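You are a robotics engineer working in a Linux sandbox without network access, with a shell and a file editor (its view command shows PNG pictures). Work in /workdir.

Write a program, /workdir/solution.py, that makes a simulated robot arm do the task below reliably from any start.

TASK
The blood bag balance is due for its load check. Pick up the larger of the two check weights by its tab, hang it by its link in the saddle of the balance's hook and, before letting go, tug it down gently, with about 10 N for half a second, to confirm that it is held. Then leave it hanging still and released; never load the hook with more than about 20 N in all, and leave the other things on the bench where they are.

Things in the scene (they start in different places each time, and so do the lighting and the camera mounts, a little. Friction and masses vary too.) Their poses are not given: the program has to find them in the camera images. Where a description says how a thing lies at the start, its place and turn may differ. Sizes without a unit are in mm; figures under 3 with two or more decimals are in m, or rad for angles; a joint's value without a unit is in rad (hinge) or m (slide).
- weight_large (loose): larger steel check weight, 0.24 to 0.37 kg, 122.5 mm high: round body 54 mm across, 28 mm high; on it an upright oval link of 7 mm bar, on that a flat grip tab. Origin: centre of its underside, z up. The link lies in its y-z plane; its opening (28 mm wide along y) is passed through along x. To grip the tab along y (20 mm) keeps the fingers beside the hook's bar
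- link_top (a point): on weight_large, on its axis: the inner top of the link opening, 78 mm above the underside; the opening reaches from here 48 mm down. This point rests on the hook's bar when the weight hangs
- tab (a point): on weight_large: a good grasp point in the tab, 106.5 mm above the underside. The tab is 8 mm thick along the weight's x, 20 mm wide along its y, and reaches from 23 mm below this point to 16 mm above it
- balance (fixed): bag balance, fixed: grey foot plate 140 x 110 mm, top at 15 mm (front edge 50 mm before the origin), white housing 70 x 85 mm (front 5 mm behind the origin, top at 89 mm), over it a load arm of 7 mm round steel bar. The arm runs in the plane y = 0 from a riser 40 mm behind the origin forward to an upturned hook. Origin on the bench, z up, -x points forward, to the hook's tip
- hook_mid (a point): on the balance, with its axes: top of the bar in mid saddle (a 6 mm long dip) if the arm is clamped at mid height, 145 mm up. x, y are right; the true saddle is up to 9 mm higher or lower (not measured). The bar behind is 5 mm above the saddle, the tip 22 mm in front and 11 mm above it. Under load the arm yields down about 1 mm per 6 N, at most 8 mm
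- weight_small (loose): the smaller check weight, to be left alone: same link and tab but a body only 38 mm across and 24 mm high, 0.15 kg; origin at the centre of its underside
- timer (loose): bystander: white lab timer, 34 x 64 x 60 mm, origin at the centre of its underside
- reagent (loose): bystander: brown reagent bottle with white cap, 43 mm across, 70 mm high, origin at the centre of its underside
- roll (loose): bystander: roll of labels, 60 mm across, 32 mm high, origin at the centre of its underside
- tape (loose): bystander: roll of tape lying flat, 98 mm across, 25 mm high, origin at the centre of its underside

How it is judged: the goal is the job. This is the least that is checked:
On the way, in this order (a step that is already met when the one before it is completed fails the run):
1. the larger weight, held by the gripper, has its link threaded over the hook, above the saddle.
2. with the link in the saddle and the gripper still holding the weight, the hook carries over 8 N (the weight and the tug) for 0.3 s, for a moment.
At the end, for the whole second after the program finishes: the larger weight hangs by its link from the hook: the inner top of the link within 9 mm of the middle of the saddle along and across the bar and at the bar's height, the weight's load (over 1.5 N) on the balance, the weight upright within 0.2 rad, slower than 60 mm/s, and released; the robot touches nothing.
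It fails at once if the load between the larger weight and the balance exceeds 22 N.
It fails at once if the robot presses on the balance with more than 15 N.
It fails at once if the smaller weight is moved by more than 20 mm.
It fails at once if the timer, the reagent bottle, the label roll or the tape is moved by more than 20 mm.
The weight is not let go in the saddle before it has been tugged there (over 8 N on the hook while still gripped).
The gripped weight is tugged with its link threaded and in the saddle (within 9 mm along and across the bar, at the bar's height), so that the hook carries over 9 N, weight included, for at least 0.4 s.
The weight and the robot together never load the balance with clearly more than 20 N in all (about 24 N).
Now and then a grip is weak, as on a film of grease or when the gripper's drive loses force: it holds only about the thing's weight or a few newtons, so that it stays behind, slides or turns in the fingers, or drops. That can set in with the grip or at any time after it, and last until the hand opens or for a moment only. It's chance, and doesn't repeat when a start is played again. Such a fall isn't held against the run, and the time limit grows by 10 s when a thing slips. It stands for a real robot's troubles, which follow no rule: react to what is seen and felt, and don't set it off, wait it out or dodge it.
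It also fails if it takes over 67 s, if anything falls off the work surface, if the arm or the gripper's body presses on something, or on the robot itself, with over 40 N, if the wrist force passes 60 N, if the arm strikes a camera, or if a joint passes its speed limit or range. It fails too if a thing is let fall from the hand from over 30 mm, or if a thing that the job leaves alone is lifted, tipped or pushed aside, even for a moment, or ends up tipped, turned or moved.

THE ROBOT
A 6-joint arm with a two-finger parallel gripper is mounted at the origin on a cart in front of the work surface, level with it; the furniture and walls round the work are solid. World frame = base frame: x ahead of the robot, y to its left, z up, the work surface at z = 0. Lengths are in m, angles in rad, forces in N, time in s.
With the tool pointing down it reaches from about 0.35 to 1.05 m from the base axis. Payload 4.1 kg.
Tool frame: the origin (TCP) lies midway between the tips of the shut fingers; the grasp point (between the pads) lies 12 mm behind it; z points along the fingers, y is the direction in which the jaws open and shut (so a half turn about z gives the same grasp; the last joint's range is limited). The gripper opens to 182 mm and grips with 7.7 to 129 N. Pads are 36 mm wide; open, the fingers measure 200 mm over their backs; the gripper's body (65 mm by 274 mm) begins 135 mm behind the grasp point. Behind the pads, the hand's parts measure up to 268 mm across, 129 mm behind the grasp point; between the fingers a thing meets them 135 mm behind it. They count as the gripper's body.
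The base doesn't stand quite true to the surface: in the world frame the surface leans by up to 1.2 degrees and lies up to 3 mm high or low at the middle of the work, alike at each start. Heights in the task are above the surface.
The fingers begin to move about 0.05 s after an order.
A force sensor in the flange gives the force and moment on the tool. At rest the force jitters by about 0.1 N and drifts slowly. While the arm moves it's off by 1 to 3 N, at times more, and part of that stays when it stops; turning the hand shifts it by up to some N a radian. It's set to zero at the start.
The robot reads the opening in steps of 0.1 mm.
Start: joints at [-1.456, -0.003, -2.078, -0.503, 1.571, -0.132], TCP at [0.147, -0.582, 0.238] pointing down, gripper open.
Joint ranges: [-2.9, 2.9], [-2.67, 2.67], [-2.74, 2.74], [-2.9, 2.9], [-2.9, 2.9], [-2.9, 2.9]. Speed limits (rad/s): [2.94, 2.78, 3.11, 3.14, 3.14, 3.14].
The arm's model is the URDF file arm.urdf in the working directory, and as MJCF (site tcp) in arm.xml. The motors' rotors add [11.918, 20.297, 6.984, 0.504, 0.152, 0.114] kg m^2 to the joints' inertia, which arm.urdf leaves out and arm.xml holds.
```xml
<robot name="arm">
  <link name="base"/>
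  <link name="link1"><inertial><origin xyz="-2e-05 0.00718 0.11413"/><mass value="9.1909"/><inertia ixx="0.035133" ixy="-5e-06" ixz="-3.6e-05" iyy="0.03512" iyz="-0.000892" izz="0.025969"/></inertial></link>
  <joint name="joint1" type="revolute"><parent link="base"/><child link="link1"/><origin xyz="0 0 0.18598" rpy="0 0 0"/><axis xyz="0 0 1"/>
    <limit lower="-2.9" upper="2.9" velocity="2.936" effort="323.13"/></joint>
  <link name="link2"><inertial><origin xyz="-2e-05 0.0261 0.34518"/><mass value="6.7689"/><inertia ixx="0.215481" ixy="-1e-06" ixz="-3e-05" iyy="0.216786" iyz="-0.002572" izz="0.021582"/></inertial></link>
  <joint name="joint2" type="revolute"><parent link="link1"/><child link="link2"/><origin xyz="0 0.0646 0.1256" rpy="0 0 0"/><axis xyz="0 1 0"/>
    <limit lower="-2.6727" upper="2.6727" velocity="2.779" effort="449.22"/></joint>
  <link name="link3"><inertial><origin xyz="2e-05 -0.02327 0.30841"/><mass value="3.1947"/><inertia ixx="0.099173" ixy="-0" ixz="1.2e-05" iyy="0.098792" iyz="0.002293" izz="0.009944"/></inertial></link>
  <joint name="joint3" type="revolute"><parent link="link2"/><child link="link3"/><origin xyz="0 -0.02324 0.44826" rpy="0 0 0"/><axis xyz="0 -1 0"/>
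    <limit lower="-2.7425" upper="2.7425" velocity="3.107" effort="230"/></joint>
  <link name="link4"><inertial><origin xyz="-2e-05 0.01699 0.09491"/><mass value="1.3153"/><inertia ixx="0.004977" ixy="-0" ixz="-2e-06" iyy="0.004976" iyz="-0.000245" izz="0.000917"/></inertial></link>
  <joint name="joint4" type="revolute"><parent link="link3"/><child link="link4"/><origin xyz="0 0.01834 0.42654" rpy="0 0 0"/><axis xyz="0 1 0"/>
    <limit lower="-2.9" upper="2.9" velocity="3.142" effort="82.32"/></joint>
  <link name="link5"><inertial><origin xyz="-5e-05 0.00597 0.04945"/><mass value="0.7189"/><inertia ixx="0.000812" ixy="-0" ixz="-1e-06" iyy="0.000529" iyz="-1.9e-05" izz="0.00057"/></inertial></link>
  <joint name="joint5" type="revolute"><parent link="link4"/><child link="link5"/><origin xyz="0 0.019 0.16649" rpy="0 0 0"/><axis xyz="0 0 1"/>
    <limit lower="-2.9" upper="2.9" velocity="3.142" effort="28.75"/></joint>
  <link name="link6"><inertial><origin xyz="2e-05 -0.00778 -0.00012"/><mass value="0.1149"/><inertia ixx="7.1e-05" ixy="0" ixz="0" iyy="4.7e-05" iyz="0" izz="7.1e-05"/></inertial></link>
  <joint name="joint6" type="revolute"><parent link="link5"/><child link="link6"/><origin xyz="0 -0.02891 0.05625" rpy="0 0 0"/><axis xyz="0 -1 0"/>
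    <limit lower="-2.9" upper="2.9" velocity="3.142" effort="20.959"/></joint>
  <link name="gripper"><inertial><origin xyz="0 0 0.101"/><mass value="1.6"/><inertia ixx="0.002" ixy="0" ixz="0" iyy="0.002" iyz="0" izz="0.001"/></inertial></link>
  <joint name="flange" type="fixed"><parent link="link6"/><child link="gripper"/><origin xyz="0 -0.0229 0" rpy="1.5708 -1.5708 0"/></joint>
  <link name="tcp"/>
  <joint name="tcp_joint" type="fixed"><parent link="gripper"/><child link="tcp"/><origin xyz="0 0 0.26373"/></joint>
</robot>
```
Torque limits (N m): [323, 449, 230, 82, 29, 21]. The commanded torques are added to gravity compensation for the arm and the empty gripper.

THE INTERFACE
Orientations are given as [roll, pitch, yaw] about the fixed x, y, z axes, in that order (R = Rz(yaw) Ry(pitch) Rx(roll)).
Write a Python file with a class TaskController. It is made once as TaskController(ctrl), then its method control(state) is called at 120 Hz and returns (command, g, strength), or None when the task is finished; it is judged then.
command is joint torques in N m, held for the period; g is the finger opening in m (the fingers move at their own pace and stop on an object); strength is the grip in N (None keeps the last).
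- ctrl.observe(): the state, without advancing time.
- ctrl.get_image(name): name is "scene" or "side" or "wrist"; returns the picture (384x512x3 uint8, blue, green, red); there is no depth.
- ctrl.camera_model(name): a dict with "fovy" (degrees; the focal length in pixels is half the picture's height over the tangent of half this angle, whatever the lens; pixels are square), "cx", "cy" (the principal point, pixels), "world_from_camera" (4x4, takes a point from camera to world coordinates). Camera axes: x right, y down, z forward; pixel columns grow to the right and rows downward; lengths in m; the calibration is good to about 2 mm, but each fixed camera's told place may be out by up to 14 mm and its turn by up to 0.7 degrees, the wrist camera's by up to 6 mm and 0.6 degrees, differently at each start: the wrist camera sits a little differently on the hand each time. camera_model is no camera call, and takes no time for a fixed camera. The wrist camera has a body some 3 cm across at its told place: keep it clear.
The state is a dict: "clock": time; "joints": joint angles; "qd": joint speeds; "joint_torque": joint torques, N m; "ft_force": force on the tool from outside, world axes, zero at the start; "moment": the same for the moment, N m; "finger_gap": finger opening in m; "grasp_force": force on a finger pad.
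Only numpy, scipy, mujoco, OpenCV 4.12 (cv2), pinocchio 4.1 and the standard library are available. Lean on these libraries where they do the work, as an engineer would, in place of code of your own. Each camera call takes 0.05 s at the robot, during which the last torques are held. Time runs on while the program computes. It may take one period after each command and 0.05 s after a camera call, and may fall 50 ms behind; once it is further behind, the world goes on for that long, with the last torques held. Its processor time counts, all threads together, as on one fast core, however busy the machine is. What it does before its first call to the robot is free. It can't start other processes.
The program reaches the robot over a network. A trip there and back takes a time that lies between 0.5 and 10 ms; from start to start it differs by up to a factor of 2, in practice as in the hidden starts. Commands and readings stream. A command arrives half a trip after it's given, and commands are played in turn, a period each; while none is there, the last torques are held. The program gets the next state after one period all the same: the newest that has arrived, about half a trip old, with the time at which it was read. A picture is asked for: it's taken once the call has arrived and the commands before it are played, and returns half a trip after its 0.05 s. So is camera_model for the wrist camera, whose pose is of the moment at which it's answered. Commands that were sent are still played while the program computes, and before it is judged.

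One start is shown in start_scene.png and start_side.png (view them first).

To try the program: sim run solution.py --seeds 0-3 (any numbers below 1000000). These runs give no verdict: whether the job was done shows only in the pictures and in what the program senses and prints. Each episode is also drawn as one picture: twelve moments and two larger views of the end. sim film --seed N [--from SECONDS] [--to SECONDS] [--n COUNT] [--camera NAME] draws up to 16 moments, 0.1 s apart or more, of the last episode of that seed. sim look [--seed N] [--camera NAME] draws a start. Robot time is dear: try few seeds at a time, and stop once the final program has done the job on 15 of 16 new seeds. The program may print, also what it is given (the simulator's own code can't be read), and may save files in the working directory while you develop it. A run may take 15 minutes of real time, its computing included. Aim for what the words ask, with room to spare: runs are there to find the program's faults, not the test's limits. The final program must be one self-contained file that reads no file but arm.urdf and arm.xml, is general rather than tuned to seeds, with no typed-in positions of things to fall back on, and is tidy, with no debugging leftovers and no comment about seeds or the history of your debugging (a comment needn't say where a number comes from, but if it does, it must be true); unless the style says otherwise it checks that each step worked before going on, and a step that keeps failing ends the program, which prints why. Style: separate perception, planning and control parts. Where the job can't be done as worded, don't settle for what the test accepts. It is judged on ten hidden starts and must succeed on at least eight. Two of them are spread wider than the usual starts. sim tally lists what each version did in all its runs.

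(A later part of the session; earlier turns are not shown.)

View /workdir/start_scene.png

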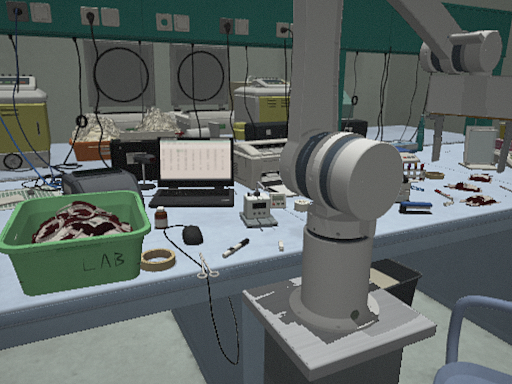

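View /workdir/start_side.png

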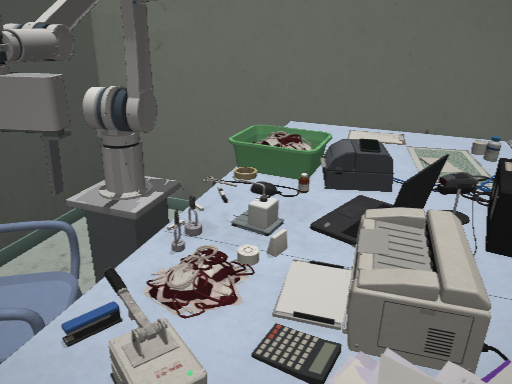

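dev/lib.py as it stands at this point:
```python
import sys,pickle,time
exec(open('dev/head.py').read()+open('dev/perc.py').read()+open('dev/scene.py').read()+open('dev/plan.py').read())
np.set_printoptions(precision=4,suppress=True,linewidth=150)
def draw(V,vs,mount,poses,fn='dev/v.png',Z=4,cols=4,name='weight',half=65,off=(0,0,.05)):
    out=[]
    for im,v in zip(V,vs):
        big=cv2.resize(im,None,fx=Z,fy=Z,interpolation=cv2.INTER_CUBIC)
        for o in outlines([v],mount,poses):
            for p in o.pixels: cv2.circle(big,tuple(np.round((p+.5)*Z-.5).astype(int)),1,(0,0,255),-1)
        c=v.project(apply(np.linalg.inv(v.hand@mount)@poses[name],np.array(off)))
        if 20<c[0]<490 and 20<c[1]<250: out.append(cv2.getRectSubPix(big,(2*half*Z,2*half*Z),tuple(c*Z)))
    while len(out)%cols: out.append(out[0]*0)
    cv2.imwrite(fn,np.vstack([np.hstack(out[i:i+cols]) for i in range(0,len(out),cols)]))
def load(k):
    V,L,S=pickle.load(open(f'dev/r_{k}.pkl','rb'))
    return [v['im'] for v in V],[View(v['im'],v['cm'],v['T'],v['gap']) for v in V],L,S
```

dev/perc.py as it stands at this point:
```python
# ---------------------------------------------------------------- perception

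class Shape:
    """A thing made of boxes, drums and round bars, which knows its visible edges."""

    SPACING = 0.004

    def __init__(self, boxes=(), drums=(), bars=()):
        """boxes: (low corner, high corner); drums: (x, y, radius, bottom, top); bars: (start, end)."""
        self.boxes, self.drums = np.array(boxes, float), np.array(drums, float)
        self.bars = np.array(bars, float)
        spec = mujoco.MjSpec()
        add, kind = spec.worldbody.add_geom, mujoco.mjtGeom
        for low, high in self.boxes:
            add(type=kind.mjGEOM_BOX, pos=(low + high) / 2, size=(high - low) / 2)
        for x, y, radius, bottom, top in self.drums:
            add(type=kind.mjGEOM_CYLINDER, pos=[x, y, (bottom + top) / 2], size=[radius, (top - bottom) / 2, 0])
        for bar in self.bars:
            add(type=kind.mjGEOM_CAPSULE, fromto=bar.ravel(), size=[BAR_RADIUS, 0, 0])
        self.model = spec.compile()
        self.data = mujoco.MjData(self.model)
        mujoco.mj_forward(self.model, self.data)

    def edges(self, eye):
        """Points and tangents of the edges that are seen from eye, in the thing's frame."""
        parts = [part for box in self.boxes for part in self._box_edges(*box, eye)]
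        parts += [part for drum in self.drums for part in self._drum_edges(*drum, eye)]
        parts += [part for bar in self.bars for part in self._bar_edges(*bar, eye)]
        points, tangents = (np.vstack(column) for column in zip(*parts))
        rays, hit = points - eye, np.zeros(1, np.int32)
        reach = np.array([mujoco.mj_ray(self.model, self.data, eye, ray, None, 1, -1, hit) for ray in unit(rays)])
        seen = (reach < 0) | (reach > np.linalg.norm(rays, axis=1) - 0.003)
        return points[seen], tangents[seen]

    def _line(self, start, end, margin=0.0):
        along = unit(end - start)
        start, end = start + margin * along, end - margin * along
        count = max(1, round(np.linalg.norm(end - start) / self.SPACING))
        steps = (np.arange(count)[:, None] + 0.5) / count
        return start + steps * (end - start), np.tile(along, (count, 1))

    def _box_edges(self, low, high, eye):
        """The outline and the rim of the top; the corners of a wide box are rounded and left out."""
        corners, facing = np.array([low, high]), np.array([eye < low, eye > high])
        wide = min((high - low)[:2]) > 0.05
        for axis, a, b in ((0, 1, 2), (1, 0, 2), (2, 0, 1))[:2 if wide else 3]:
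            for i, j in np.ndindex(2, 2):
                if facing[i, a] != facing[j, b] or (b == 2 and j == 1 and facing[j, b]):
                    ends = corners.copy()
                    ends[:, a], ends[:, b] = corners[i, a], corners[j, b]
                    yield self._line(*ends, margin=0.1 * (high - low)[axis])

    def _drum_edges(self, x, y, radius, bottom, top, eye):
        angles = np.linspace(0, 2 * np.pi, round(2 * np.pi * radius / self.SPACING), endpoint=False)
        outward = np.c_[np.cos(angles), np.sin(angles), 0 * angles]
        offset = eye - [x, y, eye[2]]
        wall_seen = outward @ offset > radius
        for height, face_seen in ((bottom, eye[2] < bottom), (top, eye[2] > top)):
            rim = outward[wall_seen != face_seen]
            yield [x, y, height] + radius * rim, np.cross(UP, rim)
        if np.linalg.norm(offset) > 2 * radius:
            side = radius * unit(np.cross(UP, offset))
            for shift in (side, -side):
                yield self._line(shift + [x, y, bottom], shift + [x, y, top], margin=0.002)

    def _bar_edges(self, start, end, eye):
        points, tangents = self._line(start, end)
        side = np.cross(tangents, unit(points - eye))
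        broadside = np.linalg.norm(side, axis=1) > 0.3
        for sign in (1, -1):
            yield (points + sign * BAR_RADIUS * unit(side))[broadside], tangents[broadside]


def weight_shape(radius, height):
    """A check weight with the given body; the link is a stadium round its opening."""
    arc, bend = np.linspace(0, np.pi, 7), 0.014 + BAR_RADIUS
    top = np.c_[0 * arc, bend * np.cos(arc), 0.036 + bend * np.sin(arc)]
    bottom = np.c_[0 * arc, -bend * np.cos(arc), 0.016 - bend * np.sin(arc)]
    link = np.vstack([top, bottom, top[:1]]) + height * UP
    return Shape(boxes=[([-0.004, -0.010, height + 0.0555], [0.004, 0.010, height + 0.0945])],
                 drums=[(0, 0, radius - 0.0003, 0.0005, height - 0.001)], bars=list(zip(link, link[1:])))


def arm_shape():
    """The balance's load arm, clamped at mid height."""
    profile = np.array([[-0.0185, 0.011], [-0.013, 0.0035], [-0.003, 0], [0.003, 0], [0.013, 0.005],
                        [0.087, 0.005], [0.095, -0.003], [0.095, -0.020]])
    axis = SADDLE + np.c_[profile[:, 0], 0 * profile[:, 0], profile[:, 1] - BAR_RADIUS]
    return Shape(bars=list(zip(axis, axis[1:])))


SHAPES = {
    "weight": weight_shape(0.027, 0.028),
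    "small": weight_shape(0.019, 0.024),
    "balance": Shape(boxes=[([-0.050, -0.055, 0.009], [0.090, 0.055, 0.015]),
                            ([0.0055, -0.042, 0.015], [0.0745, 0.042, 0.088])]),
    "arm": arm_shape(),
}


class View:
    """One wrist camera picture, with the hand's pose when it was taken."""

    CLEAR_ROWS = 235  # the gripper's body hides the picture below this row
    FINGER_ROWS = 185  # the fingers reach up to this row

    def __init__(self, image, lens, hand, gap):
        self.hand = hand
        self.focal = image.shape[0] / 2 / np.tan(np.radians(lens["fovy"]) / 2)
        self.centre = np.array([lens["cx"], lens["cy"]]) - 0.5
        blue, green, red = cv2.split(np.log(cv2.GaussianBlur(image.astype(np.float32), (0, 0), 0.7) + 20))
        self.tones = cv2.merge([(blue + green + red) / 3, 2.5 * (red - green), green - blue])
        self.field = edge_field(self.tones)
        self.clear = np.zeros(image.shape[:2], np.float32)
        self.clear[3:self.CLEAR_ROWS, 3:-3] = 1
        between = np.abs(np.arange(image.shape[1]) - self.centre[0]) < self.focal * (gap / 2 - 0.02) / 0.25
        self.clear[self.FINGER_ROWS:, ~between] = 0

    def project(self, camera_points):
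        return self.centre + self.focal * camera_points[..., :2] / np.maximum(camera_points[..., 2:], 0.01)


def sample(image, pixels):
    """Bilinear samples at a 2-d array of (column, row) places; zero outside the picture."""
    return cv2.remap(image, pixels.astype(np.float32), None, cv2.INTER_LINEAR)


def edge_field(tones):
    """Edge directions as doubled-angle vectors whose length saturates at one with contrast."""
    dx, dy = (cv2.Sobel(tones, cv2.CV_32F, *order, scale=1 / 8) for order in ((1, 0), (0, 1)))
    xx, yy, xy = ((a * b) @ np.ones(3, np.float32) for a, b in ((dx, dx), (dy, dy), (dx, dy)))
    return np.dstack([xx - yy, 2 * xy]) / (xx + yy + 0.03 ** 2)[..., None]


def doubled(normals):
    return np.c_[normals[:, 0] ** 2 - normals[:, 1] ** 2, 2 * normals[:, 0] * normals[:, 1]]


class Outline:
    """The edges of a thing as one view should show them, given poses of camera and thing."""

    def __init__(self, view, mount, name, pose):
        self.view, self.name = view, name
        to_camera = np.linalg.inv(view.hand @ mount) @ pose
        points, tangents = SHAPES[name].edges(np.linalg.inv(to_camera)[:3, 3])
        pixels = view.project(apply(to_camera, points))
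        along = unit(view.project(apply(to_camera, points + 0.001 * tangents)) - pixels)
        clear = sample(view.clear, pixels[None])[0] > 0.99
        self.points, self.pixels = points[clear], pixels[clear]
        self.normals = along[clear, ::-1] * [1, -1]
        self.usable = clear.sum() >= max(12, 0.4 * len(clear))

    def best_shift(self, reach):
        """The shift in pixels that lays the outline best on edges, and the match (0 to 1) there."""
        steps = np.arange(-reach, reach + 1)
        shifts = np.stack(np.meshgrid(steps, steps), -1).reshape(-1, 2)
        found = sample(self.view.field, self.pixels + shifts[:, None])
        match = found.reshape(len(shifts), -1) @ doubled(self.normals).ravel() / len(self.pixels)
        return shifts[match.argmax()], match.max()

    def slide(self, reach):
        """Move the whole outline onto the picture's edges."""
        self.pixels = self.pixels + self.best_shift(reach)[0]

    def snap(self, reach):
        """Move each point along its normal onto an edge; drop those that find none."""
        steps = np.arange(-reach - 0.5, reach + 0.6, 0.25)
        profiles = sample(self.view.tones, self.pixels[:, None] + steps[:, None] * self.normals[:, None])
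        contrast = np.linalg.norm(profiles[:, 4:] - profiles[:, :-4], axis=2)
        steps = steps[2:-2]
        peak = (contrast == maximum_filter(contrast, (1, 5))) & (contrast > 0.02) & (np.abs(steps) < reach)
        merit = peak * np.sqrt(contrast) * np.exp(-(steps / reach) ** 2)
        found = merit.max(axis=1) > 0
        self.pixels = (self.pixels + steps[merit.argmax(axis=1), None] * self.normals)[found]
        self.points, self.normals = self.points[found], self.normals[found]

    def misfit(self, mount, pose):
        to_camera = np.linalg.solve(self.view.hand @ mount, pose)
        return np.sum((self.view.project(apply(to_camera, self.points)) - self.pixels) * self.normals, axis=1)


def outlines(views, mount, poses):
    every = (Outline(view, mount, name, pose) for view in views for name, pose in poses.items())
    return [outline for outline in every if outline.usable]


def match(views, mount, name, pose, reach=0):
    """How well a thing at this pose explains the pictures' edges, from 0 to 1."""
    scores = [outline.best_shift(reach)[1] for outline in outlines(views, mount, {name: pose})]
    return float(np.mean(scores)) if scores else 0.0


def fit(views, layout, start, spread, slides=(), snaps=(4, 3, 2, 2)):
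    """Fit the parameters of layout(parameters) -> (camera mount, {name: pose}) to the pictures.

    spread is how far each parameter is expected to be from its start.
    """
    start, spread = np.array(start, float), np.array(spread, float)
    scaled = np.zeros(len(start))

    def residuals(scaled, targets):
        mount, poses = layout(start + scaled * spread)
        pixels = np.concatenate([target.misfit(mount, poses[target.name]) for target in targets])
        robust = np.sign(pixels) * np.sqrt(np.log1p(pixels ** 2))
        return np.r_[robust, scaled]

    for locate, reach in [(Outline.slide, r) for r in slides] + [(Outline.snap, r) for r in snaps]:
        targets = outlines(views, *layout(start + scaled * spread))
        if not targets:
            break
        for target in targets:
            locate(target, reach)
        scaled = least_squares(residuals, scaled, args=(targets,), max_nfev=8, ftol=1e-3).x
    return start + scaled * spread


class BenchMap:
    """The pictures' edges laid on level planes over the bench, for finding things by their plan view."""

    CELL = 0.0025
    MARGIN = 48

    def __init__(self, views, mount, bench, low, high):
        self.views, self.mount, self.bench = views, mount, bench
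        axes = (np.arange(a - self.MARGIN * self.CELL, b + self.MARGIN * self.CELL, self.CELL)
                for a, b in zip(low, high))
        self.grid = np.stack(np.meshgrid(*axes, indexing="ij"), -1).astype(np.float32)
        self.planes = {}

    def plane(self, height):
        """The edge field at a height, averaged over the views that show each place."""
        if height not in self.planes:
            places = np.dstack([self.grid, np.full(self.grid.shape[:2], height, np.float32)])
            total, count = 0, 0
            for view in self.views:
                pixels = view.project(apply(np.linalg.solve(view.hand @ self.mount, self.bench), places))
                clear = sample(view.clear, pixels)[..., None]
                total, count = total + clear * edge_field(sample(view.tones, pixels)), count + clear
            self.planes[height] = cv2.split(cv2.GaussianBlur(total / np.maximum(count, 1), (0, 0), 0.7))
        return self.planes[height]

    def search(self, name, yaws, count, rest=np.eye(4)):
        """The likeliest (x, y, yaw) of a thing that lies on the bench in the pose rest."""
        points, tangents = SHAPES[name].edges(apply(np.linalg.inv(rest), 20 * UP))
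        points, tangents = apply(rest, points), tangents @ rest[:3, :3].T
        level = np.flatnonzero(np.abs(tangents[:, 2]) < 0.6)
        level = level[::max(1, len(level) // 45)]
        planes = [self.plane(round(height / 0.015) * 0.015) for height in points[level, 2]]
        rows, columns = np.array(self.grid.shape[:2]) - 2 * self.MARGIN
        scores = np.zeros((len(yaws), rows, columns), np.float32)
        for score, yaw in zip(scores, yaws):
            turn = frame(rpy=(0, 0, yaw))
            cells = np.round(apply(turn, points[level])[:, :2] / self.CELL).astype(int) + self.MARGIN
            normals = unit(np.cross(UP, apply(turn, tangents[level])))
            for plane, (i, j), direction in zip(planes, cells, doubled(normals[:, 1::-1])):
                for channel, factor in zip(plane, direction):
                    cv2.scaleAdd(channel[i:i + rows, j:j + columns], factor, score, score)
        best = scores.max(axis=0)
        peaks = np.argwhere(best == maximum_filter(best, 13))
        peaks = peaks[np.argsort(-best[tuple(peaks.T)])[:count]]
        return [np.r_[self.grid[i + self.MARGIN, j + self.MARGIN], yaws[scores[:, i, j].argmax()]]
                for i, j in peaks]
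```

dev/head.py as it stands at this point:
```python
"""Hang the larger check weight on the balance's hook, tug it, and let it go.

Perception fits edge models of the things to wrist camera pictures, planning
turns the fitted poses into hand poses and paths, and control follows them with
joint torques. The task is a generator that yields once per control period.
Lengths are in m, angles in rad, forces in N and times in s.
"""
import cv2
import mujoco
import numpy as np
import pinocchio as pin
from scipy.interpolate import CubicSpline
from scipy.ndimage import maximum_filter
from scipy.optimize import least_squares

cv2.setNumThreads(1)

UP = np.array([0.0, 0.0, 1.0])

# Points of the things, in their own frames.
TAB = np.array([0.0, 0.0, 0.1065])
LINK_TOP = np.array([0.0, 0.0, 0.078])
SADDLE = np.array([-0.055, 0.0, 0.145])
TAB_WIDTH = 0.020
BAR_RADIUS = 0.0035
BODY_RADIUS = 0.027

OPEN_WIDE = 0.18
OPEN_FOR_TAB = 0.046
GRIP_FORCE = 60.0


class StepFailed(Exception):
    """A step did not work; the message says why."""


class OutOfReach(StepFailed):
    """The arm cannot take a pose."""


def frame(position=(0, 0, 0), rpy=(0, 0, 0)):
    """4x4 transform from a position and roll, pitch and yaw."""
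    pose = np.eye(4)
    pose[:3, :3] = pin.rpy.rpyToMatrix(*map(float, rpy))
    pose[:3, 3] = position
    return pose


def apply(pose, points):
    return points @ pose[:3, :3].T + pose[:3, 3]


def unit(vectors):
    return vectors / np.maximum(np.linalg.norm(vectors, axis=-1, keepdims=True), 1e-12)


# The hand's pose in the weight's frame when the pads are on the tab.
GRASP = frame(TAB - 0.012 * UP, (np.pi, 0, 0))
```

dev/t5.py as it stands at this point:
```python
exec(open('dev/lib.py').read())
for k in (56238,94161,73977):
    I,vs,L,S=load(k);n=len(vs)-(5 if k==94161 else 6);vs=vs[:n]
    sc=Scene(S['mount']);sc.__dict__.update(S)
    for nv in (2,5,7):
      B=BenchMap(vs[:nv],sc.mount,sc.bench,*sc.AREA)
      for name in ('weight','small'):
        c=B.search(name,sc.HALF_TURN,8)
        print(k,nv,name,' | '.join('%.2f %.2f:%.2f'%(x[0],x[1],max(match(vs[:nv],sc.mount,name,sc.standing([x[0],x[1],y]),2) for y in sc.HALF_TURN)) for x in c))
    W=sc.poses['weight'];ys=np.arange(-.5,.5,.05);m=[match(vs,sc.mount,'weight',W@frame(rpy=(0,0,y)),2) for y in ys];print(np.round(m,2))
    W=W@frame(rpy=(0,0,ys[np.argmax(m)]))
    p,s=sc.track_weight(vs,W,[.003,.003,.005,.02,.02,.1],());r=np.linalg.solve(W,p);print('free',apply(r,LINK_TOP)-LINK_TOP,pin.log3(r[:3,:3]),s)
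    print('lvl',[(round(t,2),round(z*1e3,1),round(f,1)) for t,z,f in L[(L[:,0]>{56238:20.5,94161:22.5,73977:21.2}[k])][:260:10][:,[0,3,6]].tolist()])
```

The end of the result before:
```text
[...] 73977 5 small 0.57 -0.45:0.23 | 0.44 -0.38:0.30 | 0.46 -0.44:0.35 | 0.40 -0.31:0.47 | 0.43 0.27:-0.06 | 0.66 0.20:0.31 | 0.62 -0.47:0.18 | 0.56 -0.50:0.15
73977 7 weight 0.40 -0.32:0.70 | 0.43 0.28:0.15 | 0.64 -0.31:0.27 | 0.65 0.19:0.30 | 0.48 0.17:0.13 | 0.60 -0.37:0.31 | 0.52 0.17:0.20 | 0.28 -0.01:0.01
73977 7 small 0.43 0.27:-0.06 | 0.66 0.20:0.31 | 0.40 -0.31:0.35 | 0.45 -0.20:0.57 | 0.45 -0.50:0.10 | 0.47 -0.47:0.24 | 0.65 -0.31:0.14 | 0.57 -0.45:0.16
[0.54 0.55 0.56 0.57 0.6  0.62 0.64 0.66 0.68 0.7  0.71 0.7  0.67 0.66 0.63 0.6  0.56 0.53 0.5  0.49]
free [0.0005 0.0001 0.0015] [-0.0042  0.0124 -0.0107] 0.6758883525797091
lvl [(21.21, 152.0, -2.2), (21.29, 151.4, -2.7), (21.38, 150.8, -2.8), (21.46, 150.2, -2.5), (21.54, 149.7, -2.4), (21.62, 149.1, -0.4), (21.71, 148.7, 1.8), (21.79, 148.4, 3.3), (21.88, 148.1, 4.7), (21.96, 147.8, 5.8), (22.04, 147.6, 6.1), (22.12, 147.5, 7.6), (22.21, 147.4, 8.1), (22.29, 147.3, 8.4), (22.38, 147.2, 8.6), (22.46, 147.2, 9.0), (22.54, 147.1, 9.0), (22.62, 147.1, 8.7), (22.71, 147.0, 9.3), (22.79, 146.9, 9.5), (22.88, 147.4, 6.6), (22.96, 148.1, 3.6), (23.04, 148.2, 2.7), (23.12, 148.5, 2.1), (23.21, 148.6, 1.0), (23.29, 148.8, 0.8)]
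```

```bash
cd /workdir && python - <<'E'
s=open('dev/perc.py').read()
a=s.index('class View:');b=s.index('def sample(')
s=s[:a]+'''class View:
    """One wrist camera picture, with the hand's pose when it was taken."""

    def __init__(self, image, lens, hand, gap, mount, slack):
        """mount is the camera's pose on the hand, as far as it is known: to within slack."""
        self.hand = hand
        self.focal = image.shape[0] / 2 / np.tan(np.radians(lens["fovy"]) / 2)
        self.centre = np.array([lens["cx"], lens["cy"]]) - 0.5
        blue, green, red = cv2.split(np.log(cv2.GaussianBlur(image.astype(np.float32), (0, 0), 0.7) + 20))
        brightness = (blue + green + red) / 3
        self.tones = cv2.merge([brightness, 2.5 * (red - green), green - blue])
        self.field = edge_field(self.tones)
        self.not_red = np.clip(2 - cv2.dilate(red - green, np.ones((5, 5))) / 0.15, 0, 1)
        self.dark = np.minimum(cv2.morphologyEx(brightness, cv2.MORPH_BLACKHAT, np.ones((27, 27))) / 0.6, 1)
        self.clear = np.zeros(image.shape[:2], np.float32)
        self.clear[3:-3, 3:-3] = 1
        for corners in hand_parts(gap, slack):
            pixels = self.project(apply(np.linalg.inv(mount), corners))
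            cv2.fillConvexPoly(self.clear, cv2.convexHull(pixels.round().astype(np.int32)), 0)

    def project(self, camera_points):
        return self.centre + self.focal * camera_points[..., :2] / np.maximum(camera_points[..., 2:], 0.01)


def hand_parts(gap, slack):
    """Corners of the gripper's body and of each finger in the tool frame, grown by slack."""
    yield np.array(list(product((-0.0325, 0.0325 + slack), (-0.137, 0.137), (-0.147, -0.19))))
    for side in (1, -1):
        yield np.array([(x, side * (gap / 2 + y), z) for z, back in ((0, 0.009), (-0.14, 0.018))
                        for x, y in product((-0.018, 0.018 + slack), (-slack, back + slack))])


'''+s[b:]
s=s.replace("self.usable = clear.sum() >= max(12, 0.4 * len(clear))","self.usable = clear.sum() >= max(12, 0.3 * len(clear))")
a=s.index('    def plane(self')
s=s[:a]+'''    def plane(self, height):
        """The edge field's two channels and the darkness at a height, averaged over the views."""
        height = round(height / 0.015) * 0.015
        if height not in self.planes:
            places = np.dstack([self.grid, np.full(self.grid.shape[:2], height, np.float32)])
            total, count = 0, 0
            for view in self.views:
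                pixels = view.project(apply(np.linalg.solve(view.hand @ self.mount, self.bench), places))
                clear = sample(view.clear, pixels)
                cues = np.dstack([edge_field(sample(view.tones, pixels)), sample(view.dark, pixels)])
                total, count = total + (clear * sample(view.not_red, pixels))[..., None] * cues, count + clear
            self.planes[height] = cv2.split(cv2.GaussianBlur(total / (count[..., None] + 0.5), (0, 0), 0.7))
        return self.planes[height]

    def search(self, name, yaws, count, rest):
        """The likeliest (x, y, yaw) of a thing that rests on the bench in the given pose."""
        shape = SHAPES[name]
        points, tangents = shape.edges(apply(np.linalg.inv(rest), 20 * UP))
        normals = np.cross(UP, tangents @ rest[:3, :3].T)
        level = np.flatnonzero(np.linalg.norm(normals, axis=1) > 0.8)
        level = level[::max(1, len(level) // 45)]
        rows, columns = np.array(self.grid.shape[:2]) - 2 * self.MARGIN
        scores = np.zeros((len(yaws), rows, columns), np.float32)

        def add(score, point, channel, factor):
            i, j = np.round(point[:2] / self.CELL).astype(int) + self.MARGIN
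            cv2.scaleAdd(self.plane(point[2])[channel][i:i + rows, j:j + columns], factor, score, score)

        for score, yaw in zip(scores, yaws):
            turn = frame(rpy=(0, 0, yaw))
            directions = doubled(unit(apply(turn, normals[level]))[:, 1::-1]) / len(level)
            for point, direction in zip(apply(turn @ rest, points[level]), directions):
                add(score, point, 0, direction[0])
                add(score, point, 1, direction[1])
            for point in shape.dark:
                add(score, apply(turn @ rest, point), 2, 0.5 / len(shape.dark))
        best = scores.max(axis=0)
        peaks = np.argwhere(best == maximum_filter(best, 9))
        peaks = peaks[np.argsort(-best[tuple(peaks.T)])[:count]]
        return [np.r_[self.grid[i + self.MARGIN, j + self.MARGIN], yaws[scores[:, i, j].argmax()]]
                for i, j in peaks]
'''
s=s.replace('''    def __init__(self, boxes=(), drums=(), bars=()):
        """boxes: (low corner, high corner); drums: (x, y, radius, bottom, top); bars: (start, end)."""
''','''    def __init__(self, boxes=(), drums=(), bars=(), dark=()):
        """boxes: (low corner, high corner); drums: (x, y, radius, bottom, top); bars: (start, end);
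        dark: points that look dark from all sides."""
''').replace("self.bars = np.array(bars, float)","self.bars, self.dark = np.array(bars, float), np.array(dark, float)")
s=s.replace("drums=[(0, 0, radius - 0.0003, 0.0005, height - 0.001)], bars=list(zip(link, link[1:])))",
"drums=[(0, 0, radius - 0.0003, 0.001, height - 0.001)], bars=list(zip(link, link[1:])),\n                 dark=[(height + z) * UP for z in (0.062, 0.077, 0.088)])")
s=s.replace('''    scores = [outline.best_shift(reach)[1] for outline in outlines(views, mount, {name: pose})]
    return float(np.mean(scores)) if scores else 0.0''','''    seen = outlines(views, mount, {name: pose})
    counts = np.array([len(outline.pixels) for outline in seen])
    return float(counts @ [outline.best_shift(reach)[1] for outline in seen] / max(1, counts.sum()))''')
open('dev/perc.py','w').write(s)
s=open('dev/head.py').read()
s=s.replace('import cv2\n','from itertools import product\n\nimport cv2\n',1)
open('dev/head.py','w').write(s)
s=open('dev/lib.py').read()
s=s.replace("[View(v['im'],v['cm'],v['T'],v['gap']) for v in V]","[View(v['im'],v['cm'],v['T'],v['gap'],S['mount'],.001 if v['gap']<.03 else .003) for v in V]")
open('dev/lib.py','w').write(s)
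E
sed -i 's/HALF_TURN,8)/HALF_TURN,6,np.eye(4))/; /lvl/d' dev/t5.py; python dev/t5.py
cat > dev/t6.py <<'E'
exec(open('dev/lib.py').read())
rows=[]
for k in (56238,94161,73977):
    I,vs,L,S=load(k);sc=Scene(S['mount']);sc.__dict__.update(S);r=[]
    for i in (7,8,9,10):
        v=vs[i];guess=v.hand@np.linalg.inv(GRASP)
        pose,score=sc.track_weight([v],guess,[.003,.001,.005,.01,.1,.1],());rel=np.linalg.solve(guess,pose)
        print(k,i,1000*(apply(rel, LINK_TOP)-LINK_TOP),pin.log3(rel[:3,:3]),round(score,2))
        im=I[i].copy();im[...,1]=np.where(v.clear>0,im[...,1],im[...,1]*1.25)
        draw([cv2.convertScaleAbs(im,alpha=1.5)],[v],sc.mount,{'weight':pose},Z=4,half=60,cols=1,off=(0,0,.08));r.append(cv2.imread('dev/v.png'))
    rows.append(np.hstack(r))
cv2.imwrite('dev/v.png',np.vstack(rows))
E
python dev/t6.py
```

View /workdir/dev/v.png

```text
56238 2 weight 0.44 -0.21:0.64 | 0.48 -0.11:0.32 | 0.61 -0.01:0.14 | 0.58 -0.28:0.24 | 0.55 0.03:0.19 | 0.60 -0.02:0.15
56238 2 small 0.48 -0.11:0.57 | 0.44 -0.21:0.54 | 0.61 -0.02:0.26 | 0.62 0.01:0.22 | 0.75 -0.05:0.15 | 0.56 0.14:0.08
56238 5 weight 0.44 -0.21:0.60 | 0.61 -0.01:0.17 | 0.48 -0.12:0.36 | 0.58 -0.28:0.21 | 0.61 0.01:0.17 | 0.41 0.26:0.13
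56238 5 small 0.48 -0.11:0.59 | 0.44 -0.21:0.43 | 0.60 -0.02:0.22 | 0.62 0.01:0.20 | 0.41 0.21:-0.05 | 0.44 0.19:0.03
56238 7 weight 0.44 -0.21:0.65 | 0.61 -0.01:0.17 | 0.48 -0.11:0.39 | 0.58 -0.28:0.22 | 0.61 0.01:0.19 | 0.41 0.26:0.13
56238 7 small 0.48 -0.11:0.62 | 0.44 -0.21:0.51 | 0.60 -0.01:0.18 | 0.60 -0.02:0.21 | 0.62 0.01:0.21 | 0.41 0.21:-0.05
[0.3  0.33 0.35 0.37 0.4  0.41 0.42 0.44 0.46 0.49 0.51 0.53 0.56 0.58 0.6  0.6  0.64 0.66 0.65 0.63]
free [-0.0002 -0.0003  0.0013] [ 0.009  -0.0058 -0.0033] 0.6461089979094674
94161 2 weight 0.38 -0.28:0.68 | 0.46 -0.17:0.29 | 0.56 0.02:0.14 | 0.58 -0.29:0.23 | 0.55 0.04:0.23 | 0.50 -0.02:0.18
94161 2 small 0.46 -0.18:0.58 | 0.56 0.01:0.20 | 0.48 0.16:0.17 | 0.75 -0.05:0.12 | 0.55 0.04:0.15 | 0.50 -0.37:0.24
94161 5 weight 0.38 -0.28:0.74 | 0.56 0.00:0.19 | 0.46 -0.17:0.31 | 0.58 -0.29:0.24 | 0.55 0.04:0.16 | 0.48 0.17:0.06
94161 5 small 0.46 -0.18:0.63 | 0.55 0.01:0.17 | 0.38 -0.28:0.53 | 0.55 0.04:0.14 | 0.50 -0.37:0.25 | 0.47 0.16:0.11
94161 7 weight 0.38 -0.28:0.75 | 0.46 -0.17:0.28 | 0.56 0.00:0.19 | 0.58 -0.29:0.24 | 0.55 0.04:0.16 | 0.48 0.17:0.06
94161 7 small 0.46 -0.18:0.62 | 0.38 -0.28:0.53 | 0.55 0.01:0.17 | 0.55 0.04:0.14 | 0.47 0.16:0.11 | 0.43 0.21:0.03
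[0.51 0.55 0.59 0.61 0.65 0.67 0.7  0.73 0.75 0.76 0.75 0.74 0.73 0.7  0.68 0.69 0.66 0.63 0.61 0.58]
free [0.     0.     0.0004] [-0.001  -0.0015  0.0442] 0.7446694021532114
73977 2 weight 0.40 -0.32:0.58 | 0.45 -0.20:0.41 | 0.64 0.04:0.22 | 0.64 -0.31:0.28 | 0.65 0.08:0.20 | 0.48 0.16:0.13
73977 2 small 0.45 -0.20:0.48 | 0.40 -0.31:0.47 | 0.64 0.04:0.17 | 0.65 0.08:0.20 | 0.75 -0.06:0.16 | 0.76 0.30:0.10
73977 5 weight 0.40 -0.32:0.58 | 0.64 0.05:0.19 | 0.45 -0.20:0.36 | 0.65 0.08:0.16 | 0.64 -0.31:0.28 | 0.48 0.16:0.11
73977 5 small 0.45 -0.20:0.55 | 0.40 -0.31:0.47 | 0.64 0.04:0.20 | 0.65 0.08:0.17 | 0.69 0.28:0.12 | 0.69 0.30:0.09
73977 7 weight 0.40 -0.32:0.68 | 0.45 -0.20:0.37 | 0.64 0.05:0.19 | 0.65 0.08:0.16 | 0.64 -0.31:0.20 | 0.48 0.16:0.11
73977 7 small 0.45 -0.20:0.56 | 0.40 -0.31:0.36 | 0.64 0.04:0.20 | 0.65 0.08:0.17 | 0.69 0.28:0.12 | 0.69 0.30:0.09
[0.52 0.53 0.54 0.55 0.58 0.61 0.62 0.65 0.66 0.68 0.69 0.68 0.65 0.64 0.61 0.57 0.53 0.49 0.47 0.45]
free [0.0006 0.0004 0.0017] [-0.0073  0.0131 -0.0079] 0.6345211794374299
56238 7 [-0.2838  0.0995  1.8485] [0.0013 0.0113 0.1518] 0.61
56238 8 [-0.3091  0.2156  0.1757] [0.001  0.0124 0.1002] 0.59
56238 9 [-1.404   0.0882 -2.7103] [ 0.0011 -0.0005  0.1053] 0.48
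56238 10 [-0.966   0.2468 -1.9775] [ 0.0043 -0.0035  0.1445] 0.38
94161 7 [-0.3622 -0.0427 -0.6326] [-0.0005  0.006   0.0057] 0.76
94161 8 [-0.2682  0.0285 -0.2034] [ 0.0003  0.0074 -0.0035] 0.76
94161 9 [-0.1601 -0.0635 -0.0765] [-0.0022  0.0055  0.0116] 0.6
94161 10 [-0.2599 -0.238   0.0854] [-0.0054  0.0073  0.0145] 0.47
73977 7 [0.1939 0.5465 1.969 ] [0.004  0.0117 0.023 ] 0.75
73977 8 [0.0676 0.6278 1.1562] [0.0039 0.0099 0.0156] 0.76
73977 9 [-0.2378  0.5772  1.0386] [0.0025 0.0139 0.0211] 0.7
73977 10 [-0.29    0.4679  0.0303] [0.0016 0.0076 0.0344] 0.59
```

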